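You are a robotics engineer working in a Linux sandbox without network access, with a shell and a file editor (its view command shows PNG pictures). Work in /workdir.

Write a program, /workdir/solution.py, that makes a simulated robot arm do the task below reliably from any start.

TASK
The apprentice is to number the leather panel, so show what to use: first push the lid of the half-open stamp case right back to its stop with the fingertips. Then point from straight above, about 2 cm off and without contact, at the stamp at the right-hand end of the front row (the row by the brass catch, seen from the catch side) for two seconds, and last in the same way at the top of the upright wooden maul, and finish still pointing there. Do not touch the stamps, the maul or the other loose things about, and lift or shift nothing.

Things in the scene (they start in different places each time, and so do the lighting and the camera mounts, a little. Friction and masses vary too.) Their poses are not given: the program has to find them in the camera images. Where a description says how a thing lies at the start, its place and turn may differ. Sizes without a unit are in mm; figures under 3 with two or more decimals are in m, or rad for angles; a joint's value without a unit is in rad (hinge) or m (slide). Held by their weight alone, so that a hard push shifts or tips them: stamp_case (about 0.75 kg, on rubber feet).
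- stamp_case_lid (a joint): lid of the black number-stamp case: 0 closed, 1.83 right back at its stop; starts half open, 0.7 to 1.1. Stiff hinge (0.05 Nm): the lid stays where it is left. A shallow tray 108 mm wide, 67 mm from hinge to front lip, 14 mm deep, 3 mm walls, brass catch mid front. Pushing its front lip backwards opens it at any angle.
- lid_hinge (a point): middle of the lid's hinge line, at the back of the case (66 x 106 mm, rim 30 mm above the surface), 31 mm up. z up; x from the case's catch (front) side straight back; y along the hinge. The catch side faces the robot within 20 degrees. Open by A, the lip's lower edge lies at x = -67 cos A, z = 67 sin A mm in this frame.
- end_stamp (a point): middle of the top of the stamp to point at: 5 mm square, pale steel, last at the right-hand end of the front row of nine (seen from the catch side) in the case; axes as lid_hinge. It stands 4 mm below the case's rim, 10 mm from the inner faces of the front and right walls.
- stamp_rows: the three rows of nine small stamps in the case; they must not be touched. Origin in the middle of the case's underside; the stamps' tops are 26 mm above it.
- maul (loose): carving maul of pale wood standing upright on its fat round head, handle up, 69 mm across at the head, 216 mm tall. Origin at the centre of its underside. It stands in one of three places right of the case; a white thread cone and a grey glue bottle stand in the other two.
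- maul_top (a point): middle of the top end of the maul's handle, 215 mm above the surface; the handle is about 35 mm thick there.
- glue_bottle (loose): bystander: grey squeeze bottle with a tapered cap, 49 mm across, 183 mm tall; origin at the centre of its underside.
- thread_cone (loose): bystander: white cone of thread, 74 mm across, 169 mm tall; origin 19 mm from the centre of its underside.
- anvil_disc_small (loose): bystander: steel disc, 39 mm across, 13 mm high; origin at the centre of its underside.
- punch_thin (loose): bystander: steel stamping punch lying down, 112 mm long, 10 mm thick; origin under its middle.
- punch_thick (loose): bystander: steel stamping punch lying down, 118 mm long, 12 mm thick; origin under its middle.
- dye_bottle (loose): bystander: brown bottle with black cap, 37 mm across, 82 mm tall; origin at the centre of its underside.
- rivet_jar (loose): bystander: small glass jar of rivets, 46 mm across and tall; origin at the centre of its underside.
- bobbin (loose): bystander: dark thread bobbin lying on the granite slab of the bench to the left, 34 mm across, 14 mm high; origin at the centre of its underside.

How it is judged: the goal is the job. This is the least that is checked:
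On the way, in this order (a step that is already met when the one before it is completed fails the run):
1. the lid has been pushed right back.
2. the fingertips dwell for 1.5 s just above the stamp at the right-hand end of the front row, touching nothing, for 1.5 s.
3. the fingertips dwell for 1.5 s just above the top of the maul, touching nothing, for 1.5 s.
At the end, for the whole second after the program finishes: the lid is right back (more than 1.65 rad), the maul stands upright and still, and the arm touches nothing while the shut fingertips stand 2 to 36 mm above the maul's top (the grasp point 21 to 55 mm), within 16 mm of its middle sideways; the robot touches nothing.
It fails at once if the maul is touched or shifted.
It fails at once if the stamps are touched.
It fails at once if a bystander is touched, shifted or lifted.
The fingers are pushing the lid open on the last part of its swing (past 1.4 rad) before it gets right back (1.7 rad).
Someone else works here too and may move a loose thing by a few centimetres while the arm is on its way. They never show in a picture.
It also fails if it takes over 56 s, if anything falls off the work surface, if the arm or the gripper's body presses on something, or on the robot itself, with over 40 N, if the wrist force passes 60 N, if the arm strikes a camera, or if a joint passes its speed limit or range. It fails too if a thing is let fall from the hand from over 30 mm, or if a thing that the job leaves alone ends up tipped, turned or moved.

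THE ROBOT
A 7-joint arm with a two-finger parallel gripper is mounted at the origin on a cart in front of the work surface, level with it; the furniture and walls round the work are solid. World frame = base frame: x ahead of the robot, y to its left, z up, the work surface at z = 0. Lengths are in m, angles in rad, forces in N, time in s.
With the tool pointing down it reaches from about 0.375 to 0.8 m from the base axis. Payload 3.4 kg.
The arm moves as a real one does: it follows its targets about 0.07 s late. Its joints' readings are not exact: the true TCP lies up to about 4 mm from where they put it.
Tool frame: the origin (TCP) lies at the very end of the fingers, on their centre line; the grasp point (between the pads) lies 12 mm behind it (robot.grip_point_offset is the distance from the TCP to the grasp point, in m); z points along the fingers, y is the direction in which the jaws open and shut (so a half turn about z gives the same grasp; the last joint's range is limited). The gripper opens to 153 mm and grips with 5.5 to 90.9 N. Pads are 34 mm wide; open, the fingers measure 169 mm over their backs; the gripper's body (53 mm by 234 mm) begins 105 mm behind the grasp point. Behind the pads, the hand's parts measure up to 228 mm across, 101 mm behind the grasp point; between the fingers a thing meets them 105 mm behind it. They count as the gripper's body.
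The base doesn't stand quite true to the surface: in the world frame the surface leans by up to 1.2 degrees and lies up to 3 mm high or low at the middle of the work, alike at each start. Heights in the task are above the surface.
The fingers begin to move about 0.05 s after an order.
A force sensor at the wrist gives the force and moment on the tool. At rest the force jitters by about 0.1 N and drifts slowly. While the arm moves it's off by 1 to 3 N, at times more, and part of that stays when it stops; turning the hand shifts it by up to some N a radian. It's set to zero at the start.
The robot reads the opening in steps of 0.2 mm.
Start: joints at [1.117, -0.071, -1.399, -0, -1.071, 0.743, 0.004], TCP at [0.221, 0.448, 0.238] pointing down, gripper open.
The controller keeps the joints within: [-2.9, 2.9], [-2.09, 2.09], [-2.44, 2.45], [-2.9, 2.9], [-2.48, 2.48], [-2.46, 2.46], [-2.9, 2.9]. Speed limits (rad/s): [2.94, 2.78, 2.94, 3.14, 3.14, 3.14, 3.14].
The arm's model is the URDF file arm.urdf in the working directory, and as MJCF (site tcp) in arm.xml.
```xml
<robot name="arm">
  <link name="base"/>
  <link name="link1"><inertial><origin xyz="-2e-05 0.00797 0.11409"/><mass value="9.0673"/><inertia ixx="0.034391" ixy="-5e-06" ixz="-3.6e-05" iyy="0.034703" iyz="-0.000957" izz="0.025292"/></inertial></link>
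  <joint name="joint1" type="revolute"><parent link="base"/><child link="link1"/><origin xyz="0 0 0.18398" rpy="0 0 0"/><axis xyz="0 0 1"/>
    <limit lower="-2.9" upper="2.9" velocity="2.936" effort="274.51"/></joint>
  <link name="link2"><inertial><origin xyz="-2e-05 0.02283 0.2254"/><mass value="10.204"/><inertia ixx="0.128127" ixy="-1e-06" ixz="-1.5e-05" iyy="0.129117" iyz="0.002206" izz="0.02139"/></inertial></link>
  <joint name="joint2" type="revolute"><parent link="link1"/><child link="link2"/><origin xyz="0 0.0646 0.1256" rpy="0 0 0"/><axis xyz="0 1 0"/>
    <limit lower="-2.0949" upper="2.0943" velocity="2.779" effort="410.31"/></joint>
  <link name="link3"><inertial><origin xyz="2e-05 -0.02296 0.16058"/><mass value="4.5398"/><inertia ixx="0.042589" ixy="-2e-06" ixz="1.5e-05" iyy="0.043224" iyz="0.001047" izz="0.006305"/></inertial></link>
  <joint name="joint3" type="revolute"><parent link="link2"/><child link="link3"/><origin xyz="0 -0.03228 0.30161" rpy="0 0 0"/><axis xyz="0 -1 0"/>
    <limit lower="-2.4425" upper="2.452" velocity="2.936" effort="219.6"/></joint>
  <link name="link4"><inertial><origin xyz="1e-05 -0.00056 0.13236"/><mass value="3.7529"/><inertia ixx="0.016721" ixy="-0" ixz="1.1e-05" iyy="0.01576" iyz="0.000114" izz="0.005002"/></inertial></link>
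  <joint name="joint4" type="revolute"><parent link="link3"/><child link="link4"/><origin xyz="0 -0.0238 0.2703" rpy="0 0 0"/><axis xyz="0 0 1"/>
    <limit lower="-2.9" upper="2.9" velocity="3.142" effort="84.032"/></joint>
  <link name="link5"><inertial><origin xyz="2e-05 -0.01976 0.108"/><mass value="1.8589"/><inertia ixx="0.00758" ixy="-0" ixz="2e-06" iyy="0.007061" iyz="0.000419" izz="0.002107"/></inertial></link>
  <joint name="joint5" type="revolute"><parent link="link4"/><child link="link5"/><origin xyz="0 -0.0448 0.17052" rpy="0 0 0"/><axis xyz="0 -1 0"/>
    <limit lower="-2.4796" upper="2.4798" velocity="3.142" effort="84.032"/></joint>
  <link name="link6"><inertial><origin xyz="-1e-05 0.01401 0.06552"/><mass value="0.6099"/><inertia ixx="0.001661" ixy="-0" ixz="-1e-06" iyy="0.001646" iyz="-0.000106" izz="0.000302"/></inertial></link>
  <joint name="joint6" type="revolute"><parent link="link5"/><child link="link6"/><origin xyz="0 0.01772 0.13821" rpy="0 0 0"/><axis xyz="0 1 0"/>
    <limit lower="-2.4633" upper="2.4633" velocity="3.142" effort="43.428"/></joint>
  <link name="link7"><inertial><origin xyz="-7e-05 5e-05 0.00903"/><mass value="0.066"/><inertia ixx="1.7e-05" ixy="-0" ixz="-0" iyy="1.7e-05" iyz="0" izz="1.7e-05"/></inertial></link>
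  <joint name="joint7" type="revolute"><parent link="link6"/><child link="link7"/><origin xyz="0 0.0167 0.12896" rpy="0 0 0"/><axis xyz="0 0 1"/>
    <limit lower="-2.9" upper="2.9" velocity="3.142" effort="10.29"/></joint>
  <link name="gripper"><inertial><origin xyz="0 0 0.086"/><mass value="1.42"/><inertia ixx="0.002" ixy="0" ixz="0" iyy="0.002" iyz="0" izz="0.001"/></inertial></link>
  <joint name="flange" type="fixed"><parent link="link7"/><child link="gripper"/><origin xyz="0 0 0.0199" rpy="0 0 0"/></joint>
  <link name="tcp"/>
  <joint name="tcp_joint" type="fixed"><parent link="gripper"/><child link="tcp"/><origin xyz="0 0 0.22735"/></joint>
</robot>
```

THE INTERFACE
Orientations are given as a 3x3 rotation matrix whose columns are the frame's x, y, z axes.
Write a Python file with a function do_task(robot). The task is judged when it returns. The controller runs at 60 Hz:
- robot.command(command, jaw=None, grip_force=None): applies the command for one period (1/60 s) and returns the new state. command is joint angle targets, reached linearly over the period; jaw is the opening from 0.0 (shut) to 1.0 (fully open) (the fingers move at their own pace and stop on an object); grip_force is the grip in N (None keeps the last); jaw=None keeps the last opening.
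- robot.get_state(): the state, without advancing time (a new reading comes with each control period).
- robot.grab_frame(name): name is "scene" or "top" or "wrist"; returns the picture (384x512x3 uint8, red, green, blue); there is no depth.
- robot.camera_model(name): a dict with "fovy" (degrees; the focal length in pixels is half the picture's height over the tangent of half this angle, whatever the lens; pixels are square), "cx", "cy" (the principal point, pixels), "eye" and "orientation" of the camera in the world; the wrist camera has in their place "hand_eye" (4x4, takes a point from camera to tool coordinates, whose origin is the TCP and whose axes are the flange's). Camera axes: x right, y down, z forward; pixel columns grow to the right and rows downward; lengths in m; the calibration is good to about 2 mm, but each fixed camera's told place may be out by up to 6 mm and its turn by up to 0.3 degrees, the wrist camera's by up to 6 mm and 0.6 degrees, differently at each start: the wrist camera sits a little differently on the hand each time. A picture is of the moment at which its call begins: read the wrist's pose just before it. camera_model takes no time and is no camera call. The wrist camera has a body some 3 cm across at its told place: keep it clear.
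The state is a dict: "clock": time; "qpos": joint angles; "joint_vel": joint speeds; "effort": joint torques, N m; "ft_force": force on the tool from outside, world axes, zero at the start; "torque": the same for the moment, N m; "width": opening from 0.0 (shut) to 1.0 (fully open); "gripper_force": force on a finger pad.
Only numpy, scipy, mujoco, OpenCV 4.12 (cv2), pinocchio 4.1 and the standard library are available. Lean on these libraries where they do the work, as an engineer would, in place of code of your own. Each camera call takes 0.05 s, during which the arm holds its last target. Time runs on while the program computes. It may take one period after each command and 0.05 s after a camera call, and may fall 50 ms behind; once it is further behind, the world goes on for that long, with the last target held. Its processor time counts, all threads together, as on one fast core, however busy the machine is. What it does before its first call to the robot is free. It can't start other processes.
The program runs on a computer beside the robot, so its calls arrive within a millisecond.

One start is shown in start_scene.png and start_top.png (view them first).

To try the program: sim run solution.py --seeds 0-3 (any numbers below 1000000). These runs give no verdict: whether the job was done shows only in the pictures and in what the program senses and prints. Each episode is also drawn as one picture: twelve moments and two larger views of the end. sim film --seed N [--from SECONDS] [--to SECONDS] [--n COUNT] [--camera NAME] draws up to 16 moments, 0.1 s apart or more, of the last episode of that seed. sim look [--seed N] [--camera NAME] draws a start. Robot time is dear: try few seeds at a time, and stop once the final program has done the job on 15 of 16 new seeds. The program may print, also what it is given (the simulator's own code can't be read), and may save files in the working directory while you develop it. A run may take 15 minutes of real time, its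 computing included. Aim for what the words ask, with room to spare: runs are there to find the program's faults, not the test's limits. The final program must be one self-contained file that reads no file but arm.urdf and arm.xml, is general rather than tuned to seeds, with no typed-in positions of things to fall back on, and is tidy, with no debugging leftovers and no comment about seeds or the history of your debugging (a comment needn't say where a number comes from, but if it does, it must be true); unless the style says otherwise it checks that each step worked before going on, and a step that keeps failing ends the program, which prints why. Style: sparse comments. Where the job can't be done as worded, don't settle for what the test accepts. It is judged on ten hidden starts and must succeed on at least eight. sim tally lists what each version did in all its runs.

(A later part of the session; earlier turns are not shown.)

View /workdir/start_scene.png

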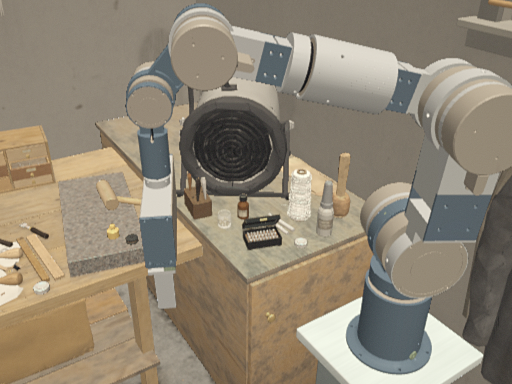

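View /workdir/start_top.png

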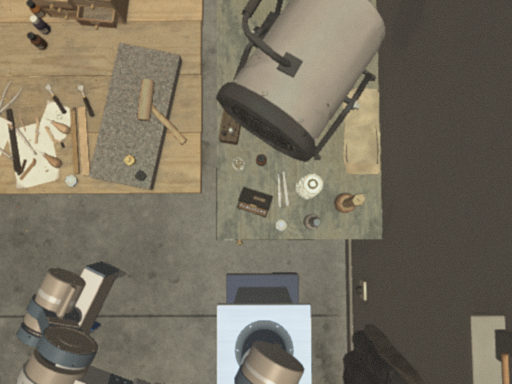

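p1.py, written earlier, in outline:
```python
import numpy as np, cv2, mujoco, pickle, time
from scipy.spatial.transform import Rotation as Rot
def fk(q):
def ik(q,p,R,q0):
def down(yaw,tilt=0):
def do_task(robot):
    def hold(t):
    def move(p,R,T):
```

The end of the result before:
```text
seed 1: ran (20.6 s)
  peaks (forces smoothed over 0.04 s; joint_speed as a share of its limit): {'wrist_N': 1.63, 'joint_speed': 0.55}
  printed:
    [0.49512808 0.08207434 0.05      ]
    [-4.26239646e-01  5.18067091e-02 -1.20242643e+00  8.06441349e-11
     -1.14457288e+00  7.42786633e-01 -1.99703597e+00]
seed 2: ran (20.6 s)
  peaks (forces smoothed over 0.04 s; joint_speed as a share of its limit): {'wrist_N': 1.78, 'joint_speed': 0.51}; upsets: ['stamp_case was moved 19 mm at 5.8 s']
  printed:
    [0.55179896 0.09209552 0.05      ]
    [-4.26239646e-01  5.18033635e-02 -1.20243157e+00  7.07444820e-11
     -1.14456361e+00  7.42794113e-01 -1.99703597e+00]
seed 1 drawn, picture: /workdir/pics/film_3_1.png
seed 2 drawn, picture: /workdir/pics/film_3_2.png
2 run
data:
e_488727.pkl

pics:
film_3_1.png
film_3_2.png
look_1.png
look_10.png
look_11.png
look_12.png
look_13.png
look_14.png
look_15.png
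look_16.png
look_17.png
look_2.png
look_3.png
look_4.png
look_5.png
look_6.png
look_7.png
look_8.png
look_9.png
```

```bash
cd /workdir; cat > sheet.py <<'E'
import pickle,cv2,numpy as np,sys
cams,pics,log=pickle.load(open(sys.argv[1],'rb'))
ims=[]
for t,n,st,im in pics:
    im=im[:,:,::-1].copy();cv2.putText(im,f"{t} {n} {st['clock']:.1f} w{st['width']:.3f}",(5,15),0,.5,(0,255,255));ims.append(im)
while len(ims)%4: ims.append(ims[0]*0)
cv2.imwrite('a.png',np.vstack([np.hstack(ims[i:i+4]) for i in range(0,len(ims),4)]))
E
python3 sheet.py data/e_488727.pkl
```

View /workdir/a.png

View /workdir/pics/film_3_2.png

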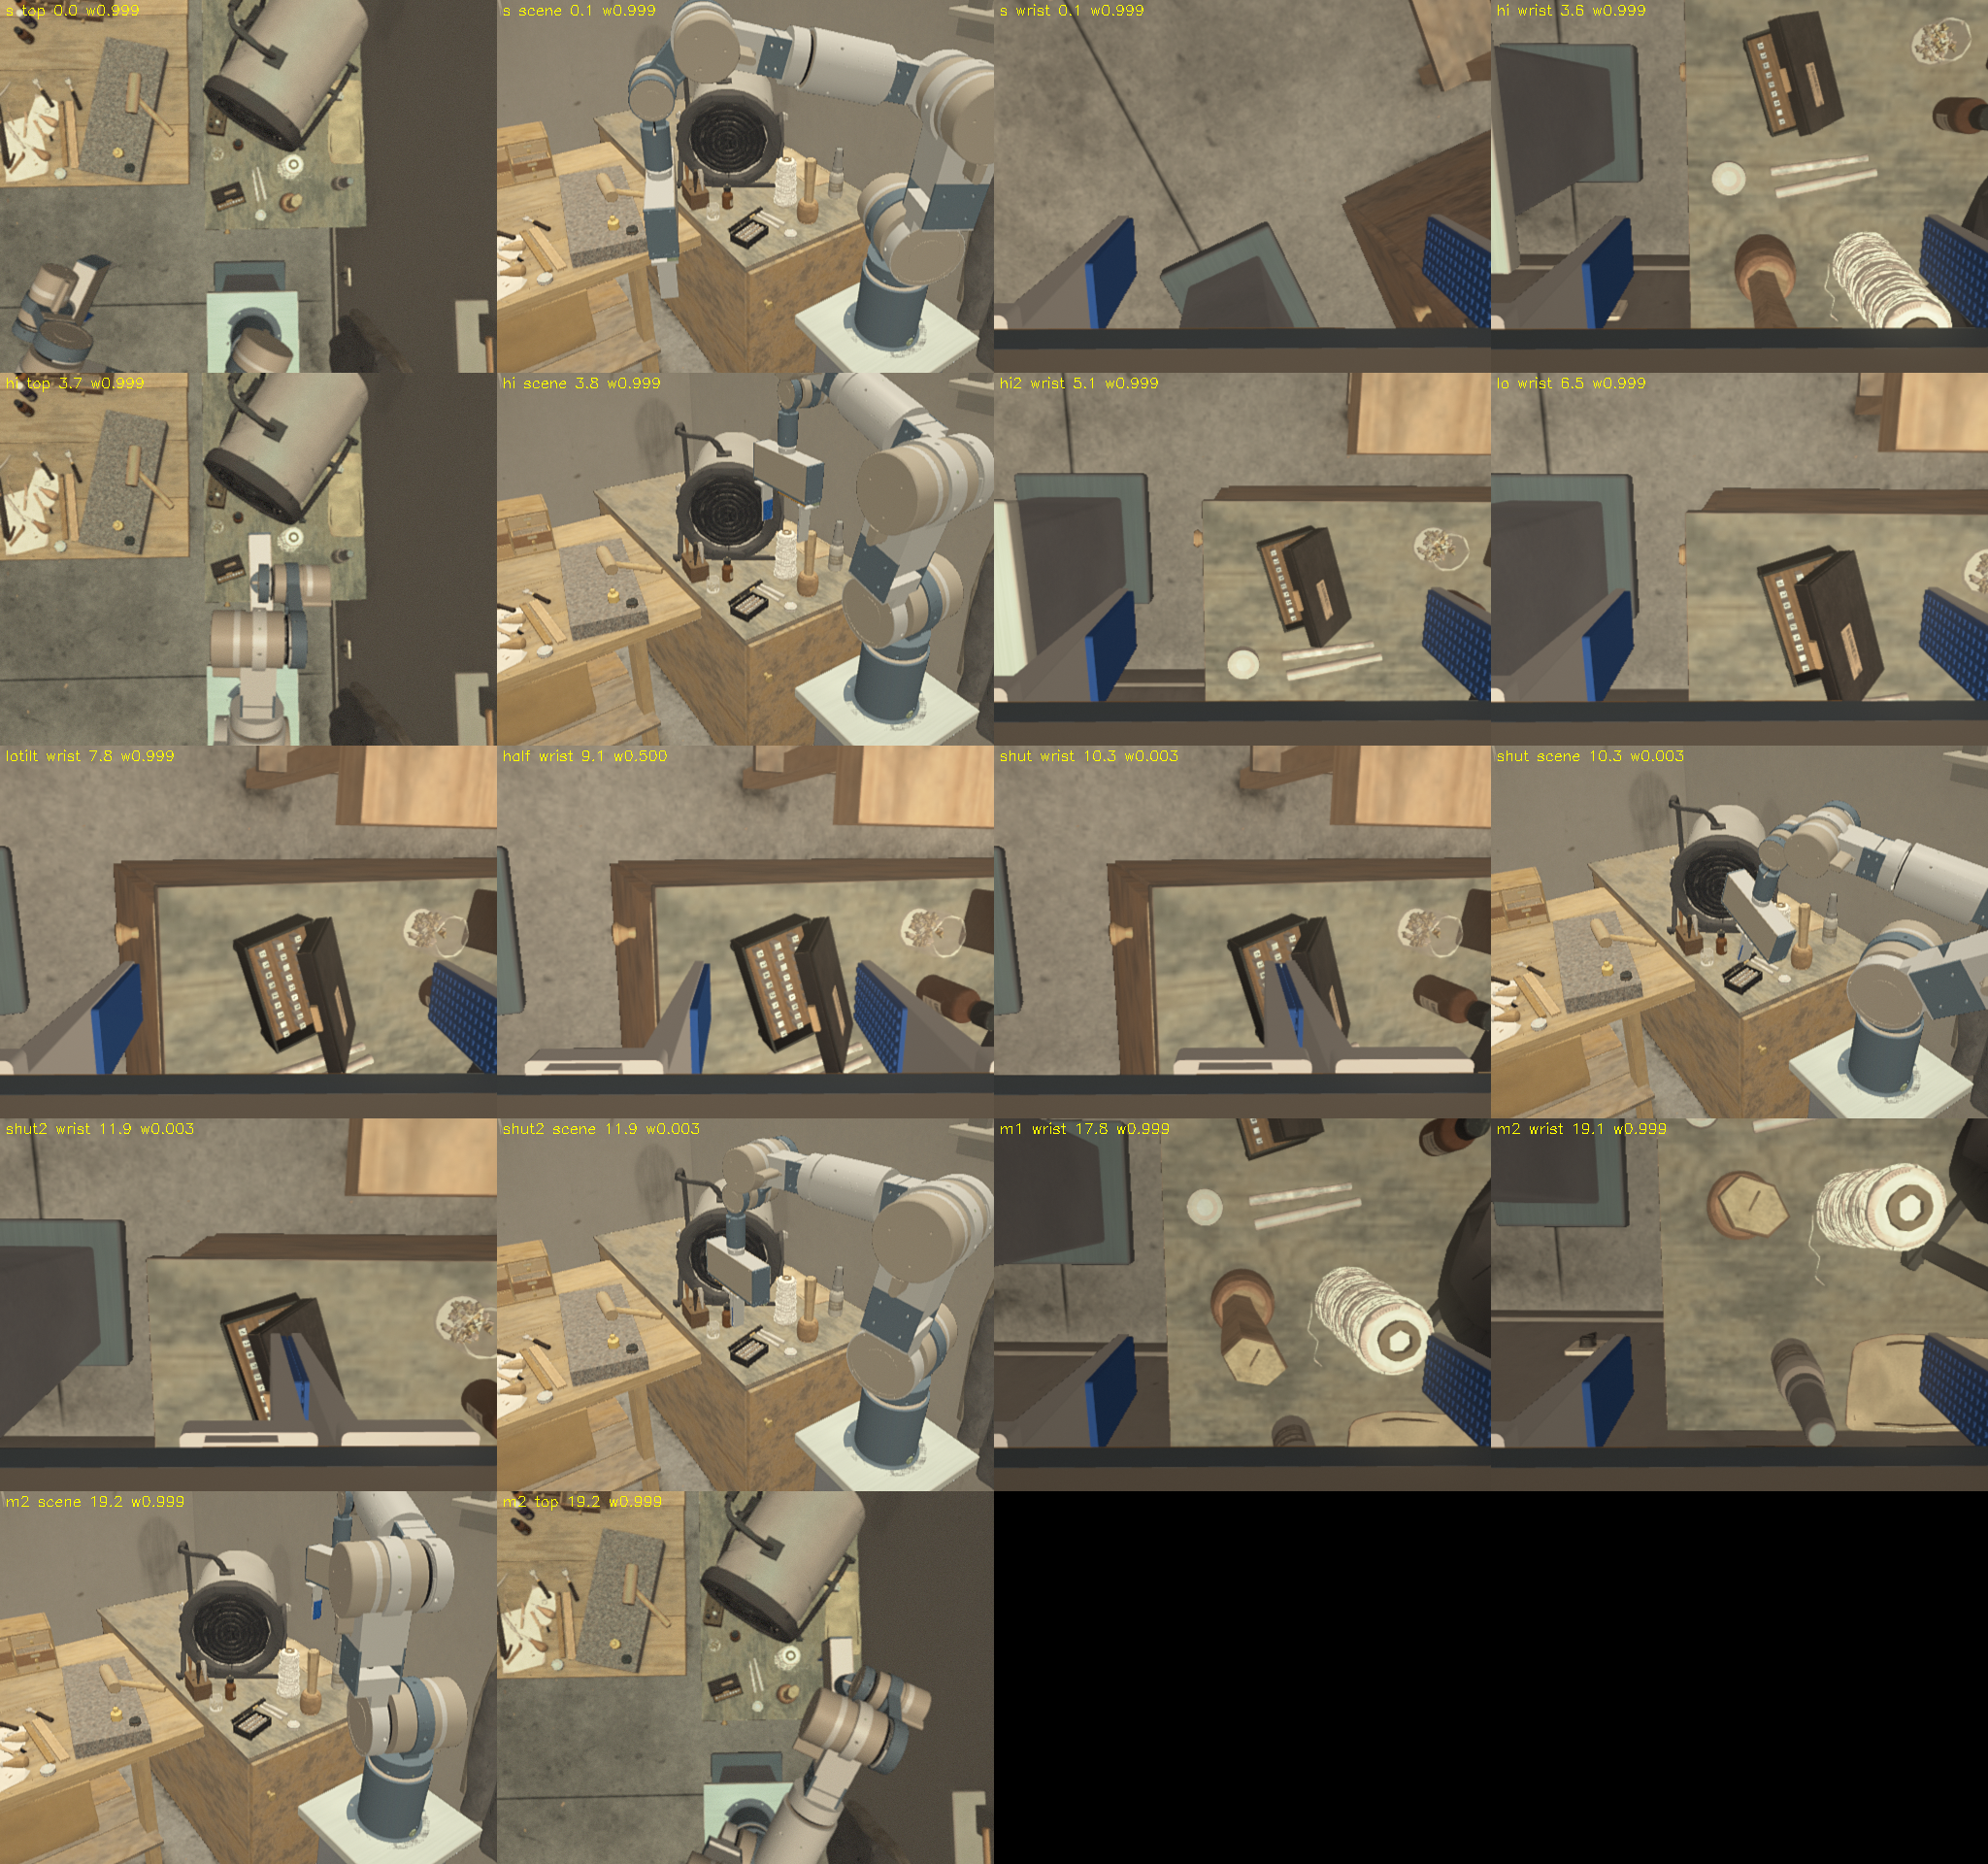

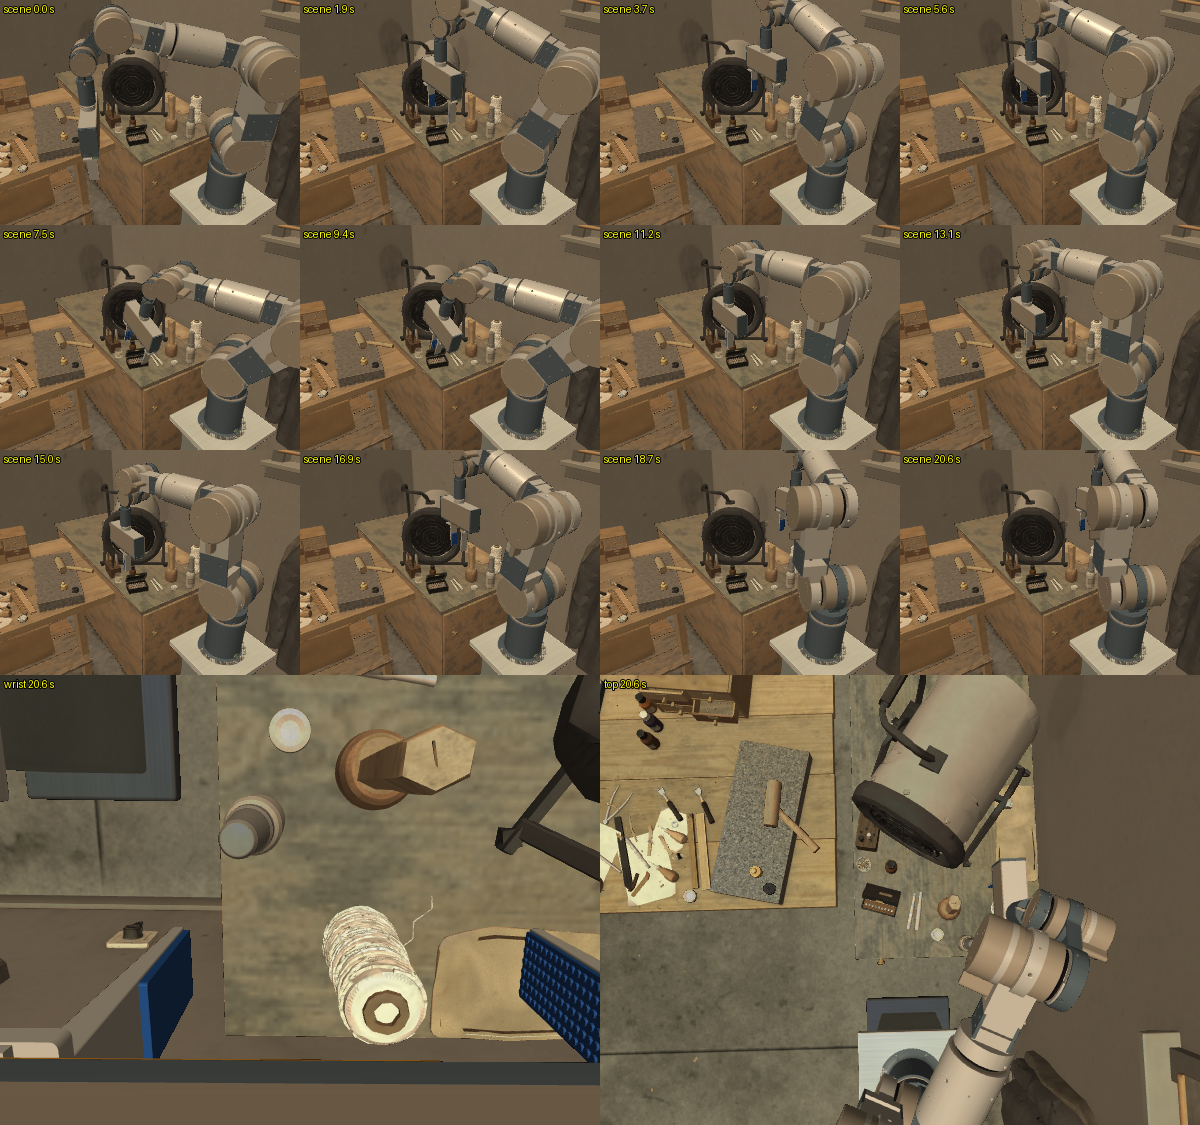

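```bash
cd /workdir; mv data/e_488727.pkl data/e1.pkl; cat > z.py <<'E'
import pickle,cv2,numpy as np,sys
np.set_printoptions(precision=4,suppress=True,linewidth=150)
cams,pics,log=pickle.load(open('data/e1.pkl','rb'))
print(cams)
P={(t,n):(st,im) for t,n,st,im in pics}
def z(k,x0,y0,w,h,f): return cv2.resize(P[k,'wrist'][1][y0:y0+h,x0:x0+w,::-1],None,fx=f,fy=f,interpolation=cv2.INTER_CUBIC)
cv2.imwrite('a.png',np.vstack([np.hstack([z('lo',250,160,180,180,5),z('lotilt',220,160,180,180,5)]),np.hstack([z('shut2',220,170,180,180,5),z('half',60,180,180,180,5)])]))
# distortion: straightness of the gripper's edge
im=P['lo','wrist'][1].astype(float).mean(2)
for u in range(5,512,36):
    c=im[350:368,u-4:u+5].mean(1);g=np.abs(np.diff(c));g=np.maximum(g-2,0);print(u,round(350.5+(g*np.arange(len(g))).sum()/g.sum(),2),end='; ')
import matplotlib; matplotlib.use('Agg'); import matplotlib.pyplot as plt
t=[s['clock'] for s in log];F=np.array([s['ft_force'] for s in log]);T=np.array([s['torque'] for s in log])
f,a=plt.subplots(2,figsize=(14,8));a[0].plot(t,F);a[1].plot(t,T);plt.savefig('b.png')
E
python3 z.py
```

View /workdir/a.png

```text
{'top': {'fovy': 48.87278368325705, 'cx': 254.62578438866902, 'cy': 186.6712119727229, 'eye': array([0.4691, 0.0178, 1.4539]), 'orientation': array([[-0.0193, -0.9988,  0.0444],
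       [-0.9998,  0.0192, -0.0012],
       [ 0.0003, -0.0445, -0.999 ]])}, 'scene': {'fovy': 40.90823223287182, 'cx': 255.51852378264297, 'cy': 187.9729345240533, 'eye': array([-0.5382,  0.7548,  0.9177]), 'orientation': array([[-0.5467, -0.4239,  0.7221],
       [-0.8373,  0.2803, -0.4694],
       [-0.0034, -0.8613, -0.5081]])}, 'wrist': {'fovy': 48.855102226559, 'cx': 253.26072040752882, 'cy': 198.75790970636194, 'hand_eye': array([[ 0.0011,  0.9732,  0.23  , -0.0754],
       [-1.    ,  0.001 ,  0.0004,  0.0255],
       [ 0.0001, -0.23  ,  0.9732, -0.2082],
       [ 0.    ,  0.    ,  0.    ,  1.    ]])}}
5 359.08; 41 359.4; 77 358.8; 113 358.65; 149 358.88; 185 358.47; 221 358.33; 257 358.28; 293 357.81; 329 358.16; 365 357.63; 401 357.53; 437 357.67; 473 357.09; 509 357.35; 
Traceback (most recent call last):
  File "/workdir/z.py", line 12, in <module>
    import matplotlib; matplotlib.use('Agg'); import matplotlib.pyplot as plt
    ^^^^^^^^^^^^^^^^^
ModuleNotFoundError: No module named 'matplotlib'
```

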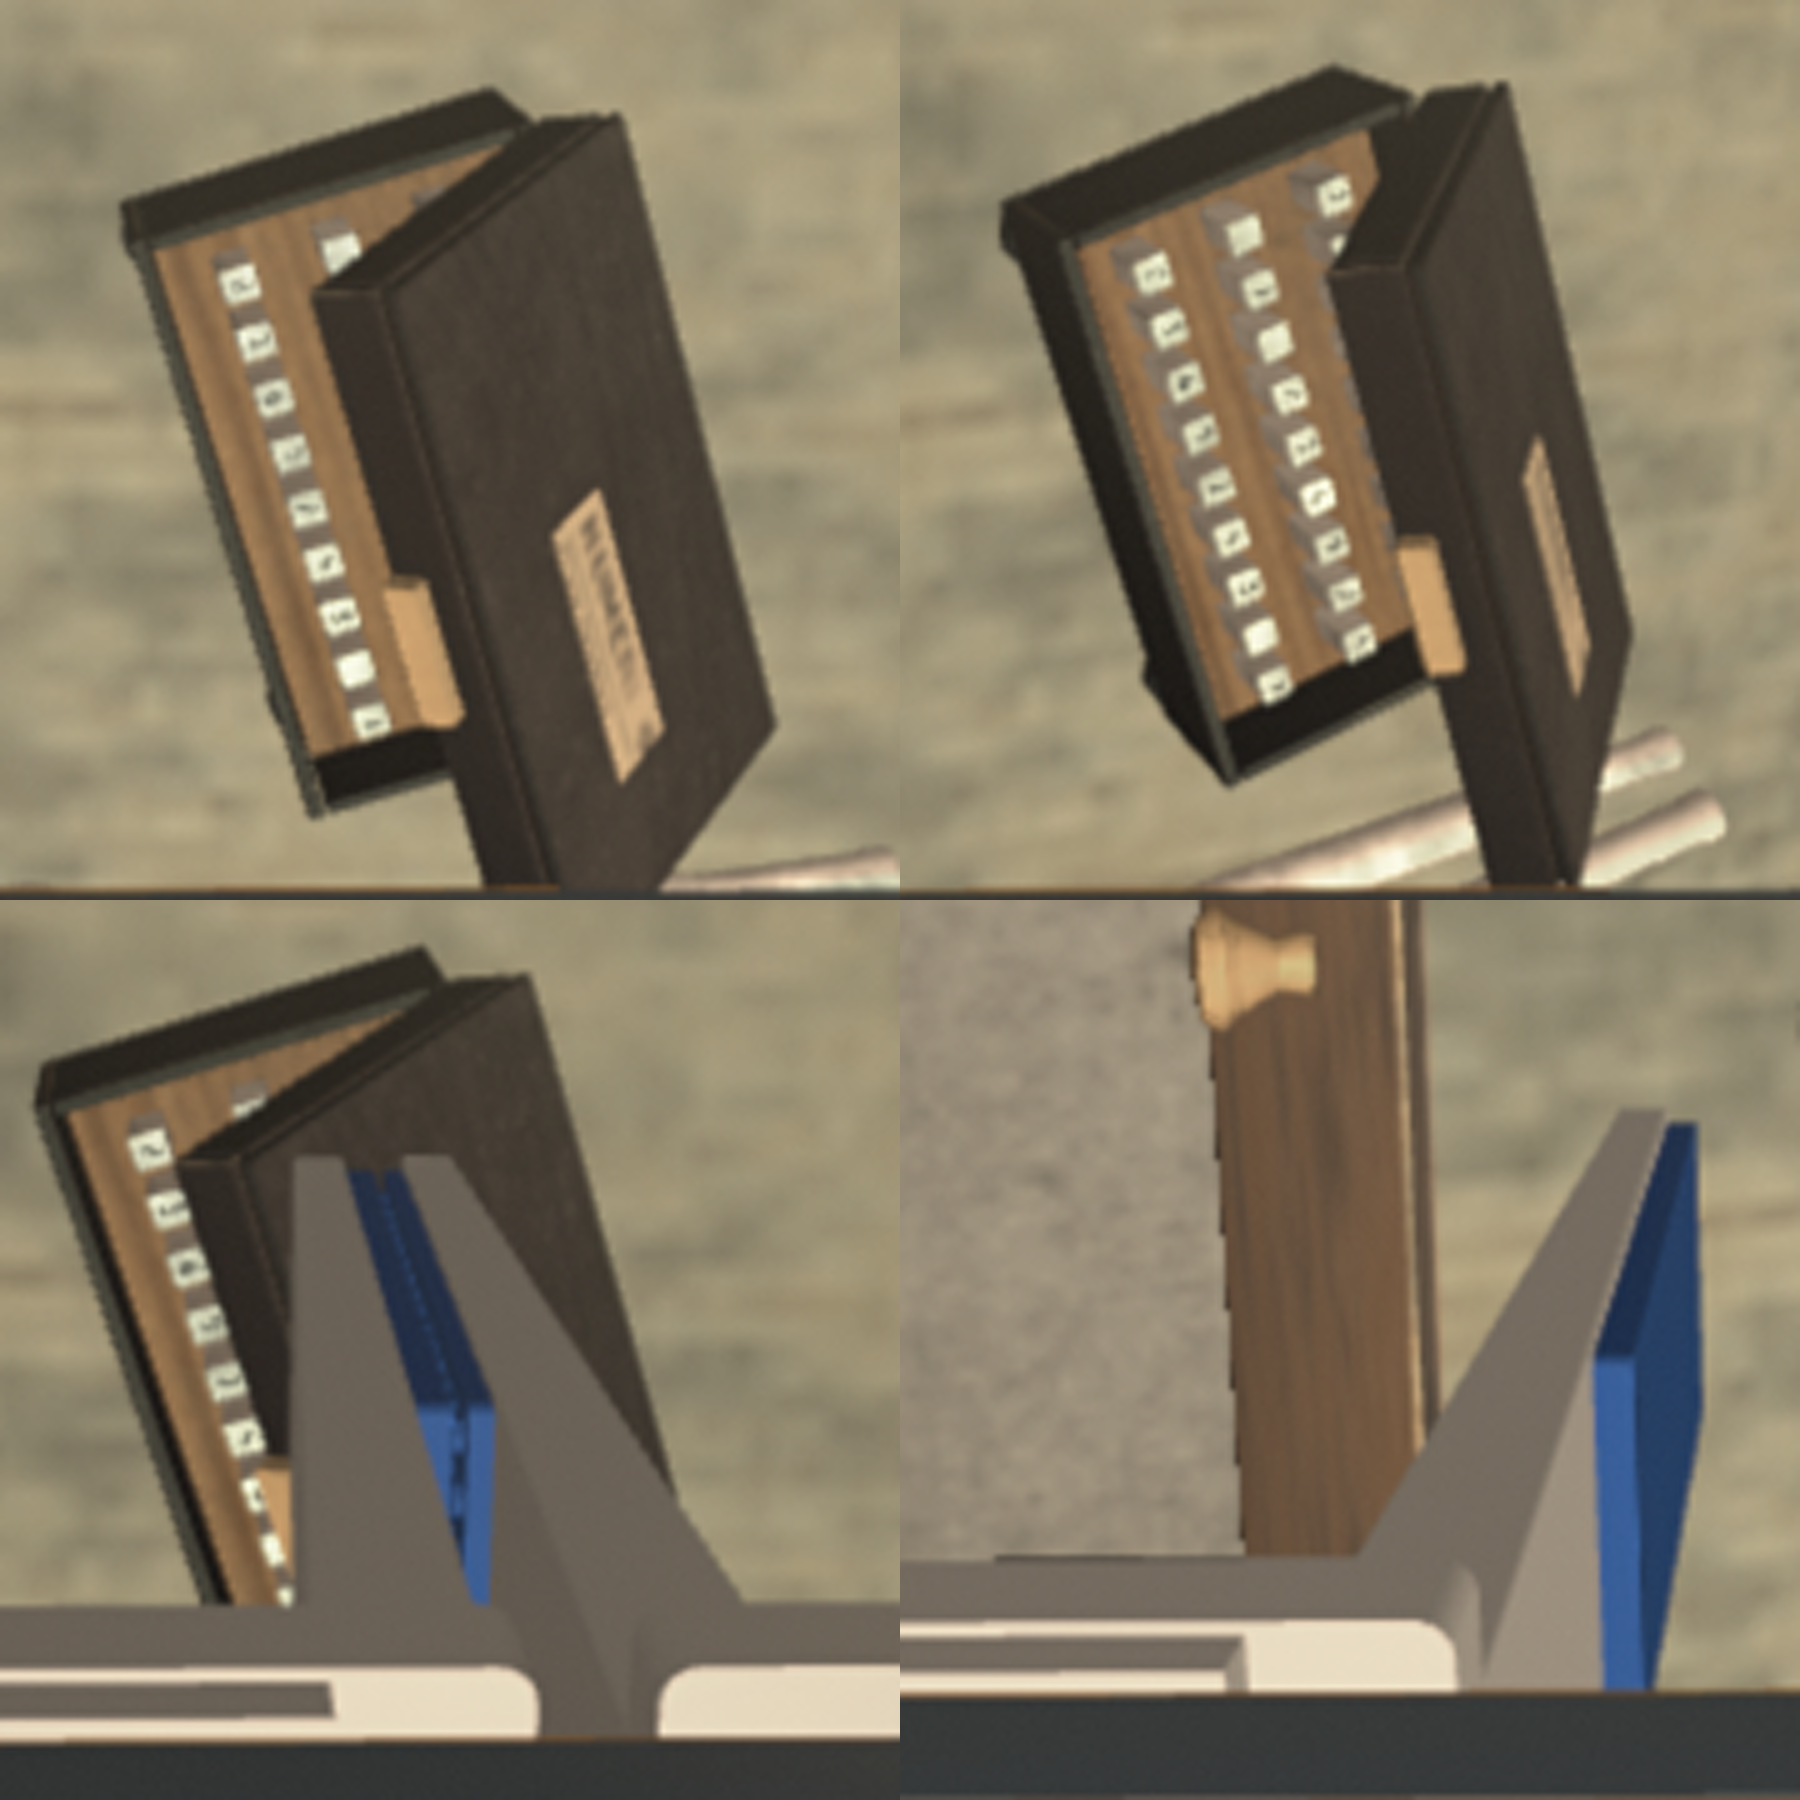

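```bash
cd /workdir; cat > g.py <<'E'
import pickle,cv2,numpy as np,sys
from scipy.optimize import least_squares
from p1 import fk
np.set_printoptions(precision=4,suppress=True,linewidth=150)
cams,pics,log=pickle.load(open('data/e1.pkl','rb'))
P={(t,n):(st,im) for t,n,st,im in pics}
def K(c): f=192/np.tan(np.radians(c['fovy']/2));return np.array([[f,0,c['cx']],[0,f,c['cy']],[0,0,1]])
def pose(k,n):
    c=cams[n]
    if n!='wrist': return c['eye'],c['orientation']
    p,R=fk(P[k,n][0]['qpos']);H=c['hand_eye'];return p+R@H[:3,3],R@H[:3,:3]
def proj(k,n,X):
    e,R=pose(k,n);x=(np.atleast_2d(X)-e)@R@K(cams[n]).T;return x[:,:2]/x[:,2:]
def back(k,n,uv,z):
    e,R=pose(k,n);r=R@np.linalg.solve(K(cams[n]),[*uv,1]);return e+r*(z-e[2])/r[2]
if __name__=='__main__':
  # pad corners in the tool frame, assuming x=-17
  H=cams['wrist']['hand_eye']
  def tool(uv,x=-.017):
    r=H[:3,:3]@np.linalg.solve(K(cams['wrist']),[*uv,1]);return 1000*(H[:3,3]+r*(x-H[0,3])/r[0])
  s=lambda u,v:(220+u/5-.4,170+(v-900)/5-.4)
  for n,uv in dict(tipL=(295,1157),tipR=(452,1155),padL=(348,1170),padR=(404,1170),upL=(418,1405),upR=(493,1405),rootL=(292,1605),rootR=(742,1603)).items(): print(n,tool(s(*uv)))
  s=lambda u,v:(60+(u-900)/5-.4,180+(v-900)/5-.4)
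  for n,uv in dict(tipL=(1620,1108),padL=(1667,1123),padin=(1697,1123),upL=(1595,1358),upin=(1633,1358)).items(): print(n,tool(s(*uv)))
  print('far',tool(s(1702,1415),.017))
  for k,(x0,y0,ox),pts in [('lo',(250,160,0),[(240,283),(372,720),(340,248)]),('lotilt',(220,160,900),[(1152,272),(1274,686),(1243,233),(1334,194)])]:
    print(k,[back(k,'wrist',(x0+(u-ox)/5-.4,y0+v/5-.4),.026) for u,v in pts])
  t=np.array([s['clock'] for s in log]);F=np.array([s['ft_force'] for s in log]);T=np.array([s['torque'] for s in log])
  for a in np.arange(11,16,.2):
    m=(t>=a)&(t<a+.2)
    if m.any():print(round(a,1),F[m].mean(0),F[m].std(0),T[m].mean(0),T[m].std(0))
  cv2.imwrite('a.png',np.hstack([cv2.resize(P['s','top'][1][0:240,180:420,::-1],None,fx=4,fy=4,interpolation=cv2.INTER_CUBIC),cv2.resize(P['m2','scene'][1][30:270,140:380,::-1],None,fx=4,fy=4,interpolation=cv2.INTER_CUBIC)]))
E
python3 g.py
```

View /workdir/a.png

```text
tipL [-17.      13.1668  -8.5397]
tipR [-17.      -2.351   -7.8929]
padL [-17.       8.3257 -13.0061]
padR [-17.       2.9379 -13.0245]
upL [-17.       8.1578 -70.2102]
upR [-17.       2.9167 -70.2228]
rootL [-17.      18.5952 -98.8724]
rootR [-17.      -6.973  -98.6871]
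tipL [-17.      50.0083  -8.7596]
padL [-17.      44.9168 -13.8819]
padin [-17.      42.0403 -13.8917]
upL [-17.      44.6671 -70.652 ]
upin [-17.      42.0172 -70.6583]
far [17.     42.8563 -5.4985]
lo [array([0.4476, 0.1044, 0.026 ]), array([0.4722, 0.0261, 0.026 ]), array([0.4639, 0.1103, 0.026 ])]
lotilt [array([0.4483, 0.105 , 0.026 ]), array([0.4722, 0.0267, 0.026 ]), array([0.4646, 0.1102, 0.026 ]), array([0.4814, 0.1155, 0.026 ])]
11.0 [0.7703 0.7016 0.5122] [0.5844 0.2286 0.3856] [-0.0002  0.082   0.013 ] [0.0079 0.0664 0.0125]
11.2 [1.789  1.0708 0.1399] [0.2209 0.1916 0.148 ] [ 0.0104 -0.0844  0.0072] [0.0069 0.0241 0.007 ]
11.4 [ 0.969   0.7464 -0.0876] [0.4568 0.2224 0.1305] [ 0.006  -0.0168  0.0137] [0.0141 0.044  0.008 ]
11.6 [ 0.6147  0.7643 -0.1625] [0.2421 0.1524 0.176 ] [0.0068 0.0058 0.007 ] [0.0069 0.0221 0.0062]
11.8 [0.7025 0.773  0.0114] [0.0261 0.0742 0.1028] [ 0.0117 -0.0066  0.0115] [0.0117 0.0062 0.0042]
12.0 [ 0.7585  0.6009 -0.1088] [0.1091 0.0888 0.064 ] [ 0.0072 -0.006   0.0112] [0.0112 0.0042 0.0086]
12.2 [ 0.7581  0.6816 -0.0403] [0.0808 0.1115 0.1037] [ 0.0014 -0.002   0.0112] [0.0065 0.0068 0.0042]
12.4 [0.692  0.643  0.1244] [0.0714 0.1249 0.0809] [ 0.003  -0.0036  0.0079] [0.0105 0.0077 0.0089]
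12.6 [0.5716 0.7621 0.3178] [0.1138 0.068  0.0678] [-0.0023 -0.0023  0.0089] [0.006  0.008  0.0085]
12.8 [0.69   0.8804 0.1886] [0.1002 0.1039 0.1274] [ 0.0061 -0.0029  0.0057] [0.0062 0.0087 0.0111]
13.0 [0.6366 0.8009 0.2099] [0.0852 0.1598 0.0887] [ 0.0017 -0.0084  0.0085] [0.0073 0.01   0.0093]
13.2 [0.7566 0.9549 0.2175] [0.1167 0.1864 0.0897] [-0.0022 -0.0075  0.0063] [0.01   0.0074 0.0088]
13.4 [0.6687 0.8473 0.2091] [0.1081 0.1422 0.0645] [-0.0012 -0.0095  0.0095] [0.006  0.0058 0.008 ]
13.6 [ 0.7413  0.8715 -0.0612] [0.1644 0.0933 0.1088] [ 0.0057 -0.0085  0.0084] [0.0082 0.0066 0.013 ]
13.8 [ 0.7412  1.0028 -0.1756] [0.1621 0.1189 0.1149] [ 0.0058 -0.0085  0.0088] [0.0089 0.011  0.0056]
14.0 [ 0.7478  0.9444 -0.0127] [0.1585 0.1085 0.1734] [ 0.0073 -0.0119  0.0065] [0.0081 0.0109 0.0066]
14.2 [0.6632 0.9053 0.0245] [0.1177 0.0987 0.121 ] [ 0.0033 -0.0086  0.0042] [0.0086 0.0111 0.0082]
14.4 [ 0.4339  0.9988 -0.1512] [0.0983 0.0821 0.1106] [ 0.0089 -0.0059  0.0061] [0.0099 0.0078 0.0099]
14.6 [ 0.6516  0.9325 -0.0603] [0.1021 0.1236 0.088 ] [ 0.0035 -0.006   0.004 ] [0.0091 0.0075 0.0125]
14.8 [ 0.5856  1.0312 -0.07  ] [0.0694 0.0986 0.0699] [ 0.0057 -0.0079  0.0017] [0.0077 0.0106 0.0087]
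15.0 [ 0.5719  0.9636 -0.0526] [0.0828 0.1263 0.0775] [ 0.0078 -0.0059  0.0075] [0.0088 0.0112 0.0071]
15.2 [ 0.5794  1.0026 -0.0445] [0.1015 0.1006 0.1177] [ 0.0039 -0.0058  0.0034] [0.0141 0.0083 0.0073]
15.4 [ 0.6233  0.9222 -0.1039] [0.0953 0.0912 0.0886] [ 0.0054 -0.0081  0.0048] [0.0111 0.0072 0.0082]
15.6 [ 0.8421  1.6044 -1.2845] [0.1521 0.4151 0.7238] [ 0.0642 -0.0364  0.0096] [0.0227 0.0223 0.0098]
15.8 [ 0.8765  1.2686 -1.1012] [0.2282 0.2987 0.7077] [ 0.0565 -0.0232  0.0053] [0.017  0.0095 0.0075]
```

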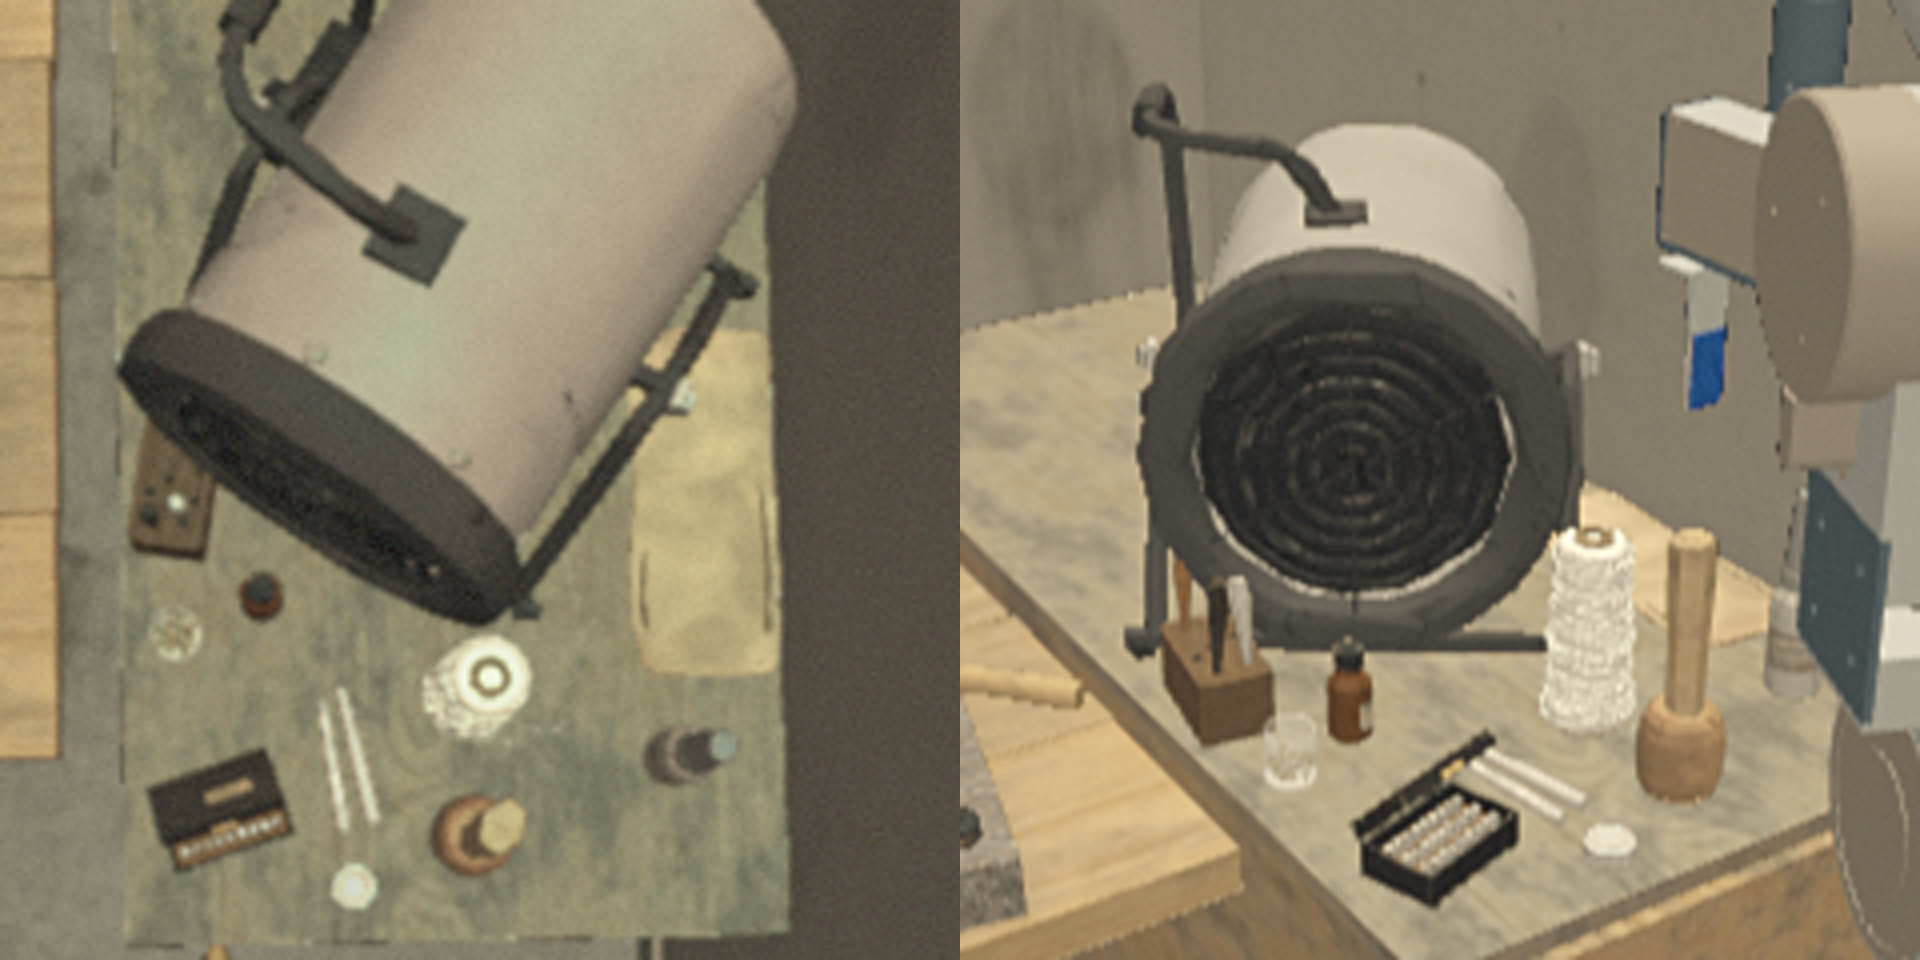

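```bash
cd /workdir; cat > g2.py <<'E'
from g import *
from scipy.spatial.transform import Rotation as Rot
# drum ring: fit a circle to outline points in two views
top=[(120,368),(160,420),(215,475),(300,540),(400,595),(480,625)]
sc=[(1140,440),(1165,350),(1240,290),(1360,270),(1470,300),(1545,380),(1565,470),(1530,560),(1440,630),(1350,645),(1250,620),(1170,540)]
top=np.array([(180+u/4-.4,v/4-.4) for u,v in top]);sc=np.array([(140+(u-960)/4-.4,30+v/4-.4) for u,v in sc])
th=np.linspace(0,2*np.pi,1500)
def ring(p):
    R=Rot.from_euler('ZY',p[3:5]).as_matrix();return p[:3]+p[5]*(np.outer(np.cos(th),R[:,1])+np.outer(np.sin(th),R[:,2]))
def res(p):
    X=ring(p);return np.concatenate([np.linalg.norm(proj(k,n,X)[None]-q[:,None],axis=2).min(1) for k,n,q in[('s','top',top),('m2','scene',sc)]])
r=least_squares(res,[.7,0,.22,-.6,0,.17],diff_step=1e-3);print(r.x,r.fun, Rot.from_euler('ZY',r.x[3:5]).as_matrix()[:,0]);print(ring(r.x)[::125])
print('table right edge',back('s','top',(180+790/4,920/4),0),'front',back('s','top',(180+130/4,945/4),0))
print('wall foot',[back('s','top',(345,250),z) for z in(-.7,-.8,-.9)])
def z(k,x0,y0,w,h,f): return cv2.resize(P[k,'wrist'][1][y0:y0+h,x0:x0+w,::-1],None,fx=f,fy=f,interpolation=cv2.INTER_CUBIC)
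cv2.imwrite('a.png',np.vstack([np.hstack([z('s',60,205,140,140,4),z('s',372,205,140,140,4),z('half',350,205,140,140,4)]),np.hstack([z('m1',200,140,140,140,4),z('m2',200,20,140,140,4),z('m2',350,20,140,140,4)])]))
E
python3 g2.py
```

View /workdir/a.png

```text
[ 0.7093  0.0107  0.2146 -0.6203  0.005   0.1645] [0.3648 0.6308 0.5796 0.9772 0.3483 0.2671 0.354  1.3528 0.2076 1.4493 0.1752 0.6086 0.7141 0.3886 0.3312 0.2258 0.307  0.6657] [ 0.8137 -0.5813 -0.005 ]
[[ 0.8049  0.1445  0.2146]
 [ 0.7924  0.1263  0.2968]
 [ 0.7576  0.0771  0.357 ]
 [ 0.7099  0.0101  0.379 ]
 [ 0.662  -0.0568  0.3569]
 [ 0.6267 -0.1055  0.2965]
 [ 0.6137 -0.1231  0.2142]
 [ 0.6263 -0.1048  0.132 ]
 [ 0.6611 -0.0554  0.0719]
 [ 0.7089  0.0116  0.0501]
 [ 0.7568  0.0785  0.0724]
 [ 0.7919  0.1271  0.1329]]
table right edge [ 0.377  -0.4023  0.    ] front [0.3665 0.1637 0.    ]
wall foot [array([ 0.2348, -0.4365, -0.7   ]), array([ 0.2239, -0.4576, -0.8   ]), array([ 0.2131, -0.4787, -0.9   ])]
```

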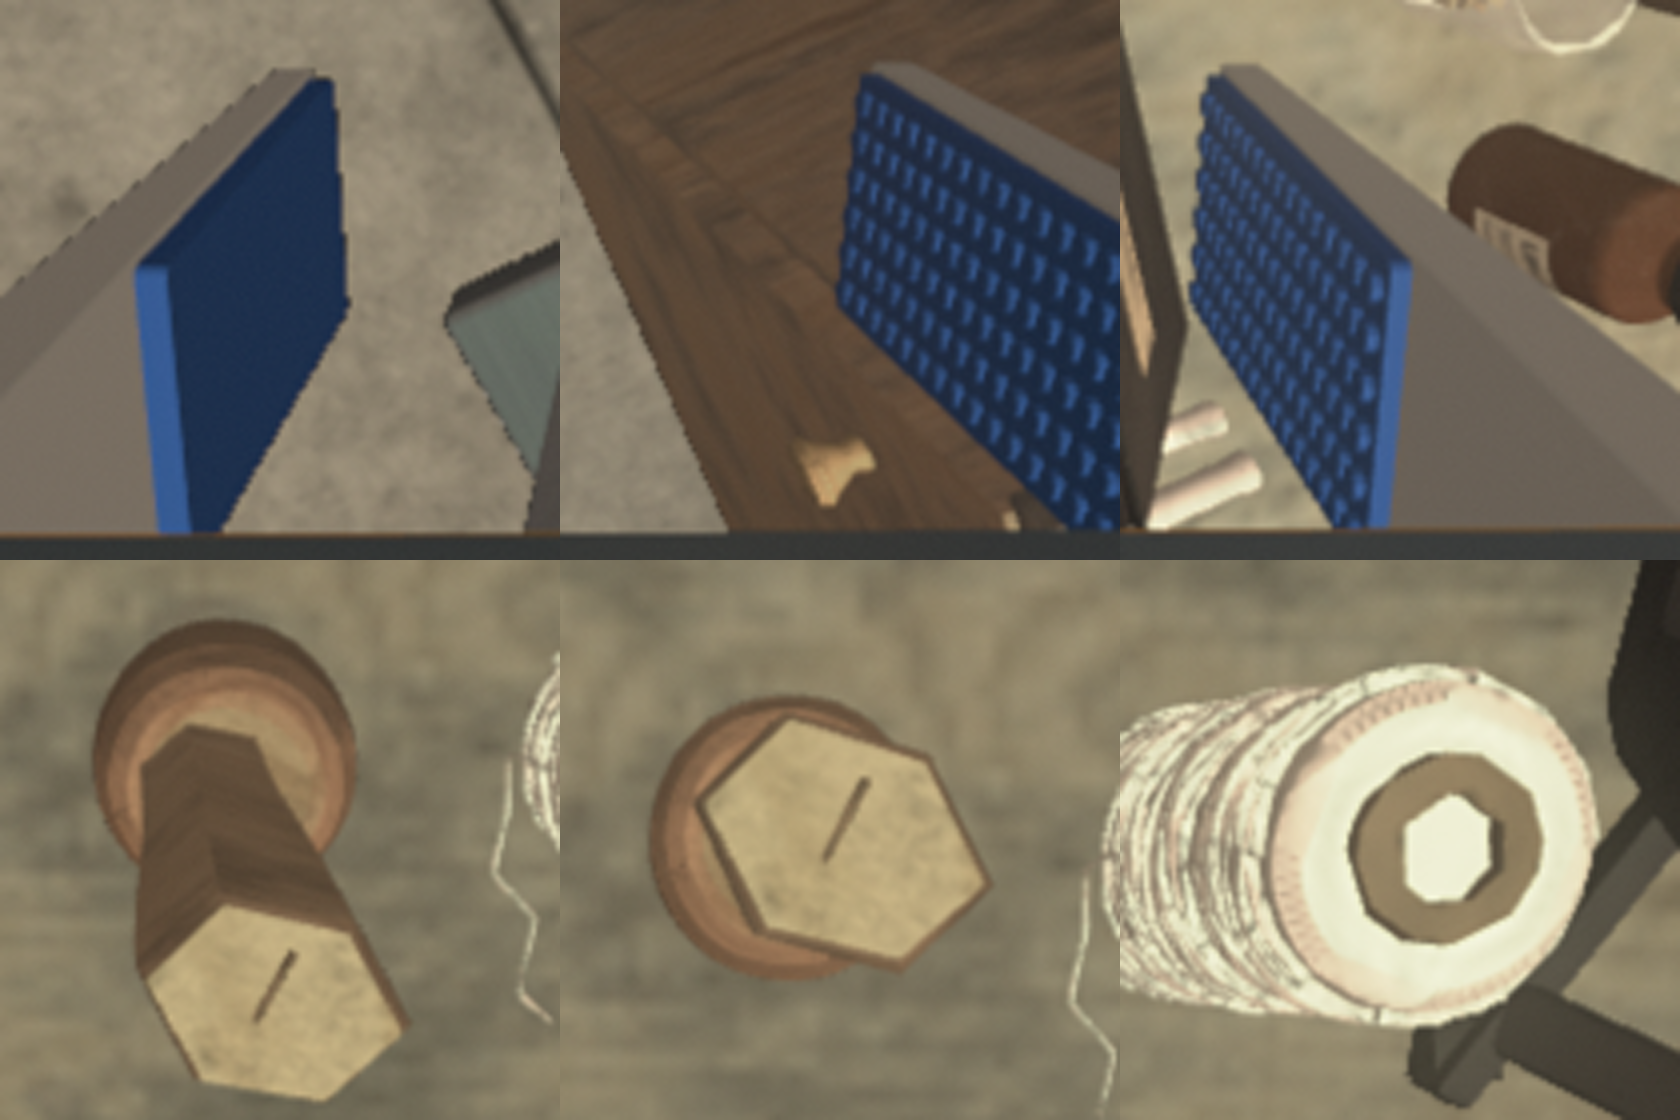

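```bash
cd /workdir; cat > g3.py <<'E'
from g import *
from scipy.spatial.transform import Rotation as Rot
def tri(obs):
    A=np.zeros((3,3));b=np.zeros(3)
    for k,n,uv in obs:
        e,R=pose(k,n);r=R@np.linalg.solve(K(cams[n]),[*uv,1]);r/=np.linalg.norm(r);M=np.eye(3)-np.outer(r,r);A+=M;b+=M@e
    return np.linalg.solve(A,b)
a=[(228,906),(353,930),(405,1026),(325,1101),(200,1079),(147,975)]
b=[(789,720),(927,759),(986,885),(899,966),(760,926),(704,803)]
X=np.array([tri([('m1','wrist',(200+u/4-.4,140+(v-560)/4-.4)),('m2','wrist',(200+(p-560)/4-.4,20+(q-560)/4-.4))]) for (u,v),(p,q) in zip(a,b)]);print(X, X.mean(0), (X-X.mean(0))*1000)
q=np.array([s['qpos'] for s in log]);t=np.array([s['clock'] for s in log]);m=(t>8.2)&(t<9);print(q[m].std(0)*1e3,fk(q[m].mean(0)), fk(q[-1])[0])
def z(k,n,x0,y0,w,h,f): return cv2.resize(P[k,n][1][y0:y0+h,x0:x0+w,::-1],None,fx=f,fy=f,interpolation=cv2.INTER_CUBIC)
cv2.imwrite('a.png',np.hstack([z('m2','wrist',40,170,100,100,5),z('hi','wrist',80,245,100,100,5),z('s','top',310,240,100,100,5)]))
E
python3 g3.py
```

View /workdir/a.png

```text
[[ 0.4564 -0.122   0.221 ]
 [ 0.4768 -0.1271  0.2172]
 [ 0.4864 -0.1453  0.2127]
 [ 0.4731 -0.1574  0.2159]
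 [ 0.4521 -0.1512  0.2212]
 [ 0.4437 -0.1336  0.2209]] [ 0.4648 -0.1394  0.2182] [[ -8.3084  17.4685   2.8109]
 [ 12.0489  12.2898  -0.9741]
 [ 21.6399  -5.8927  -5.4207]
 [  8.3013 -17.9342  -2.2215]
 [-12.6708 -11.8012   3.099 ]
 [-21.0109   5.8698   2.7064]]
[0.0083 0.0864 0.1008 0.0257 0.0062 0.0074 0.0075] (array([0.4153, 0.1218, 0.1501]), array([[-0.0007, -0.9394,  0.343 ],
       [-1.    ,  0.0007, -0.0002],
       [-0.0001, -0.343 , -0.9394]])) [ 0.4801 -0.2196  0.2701]
```

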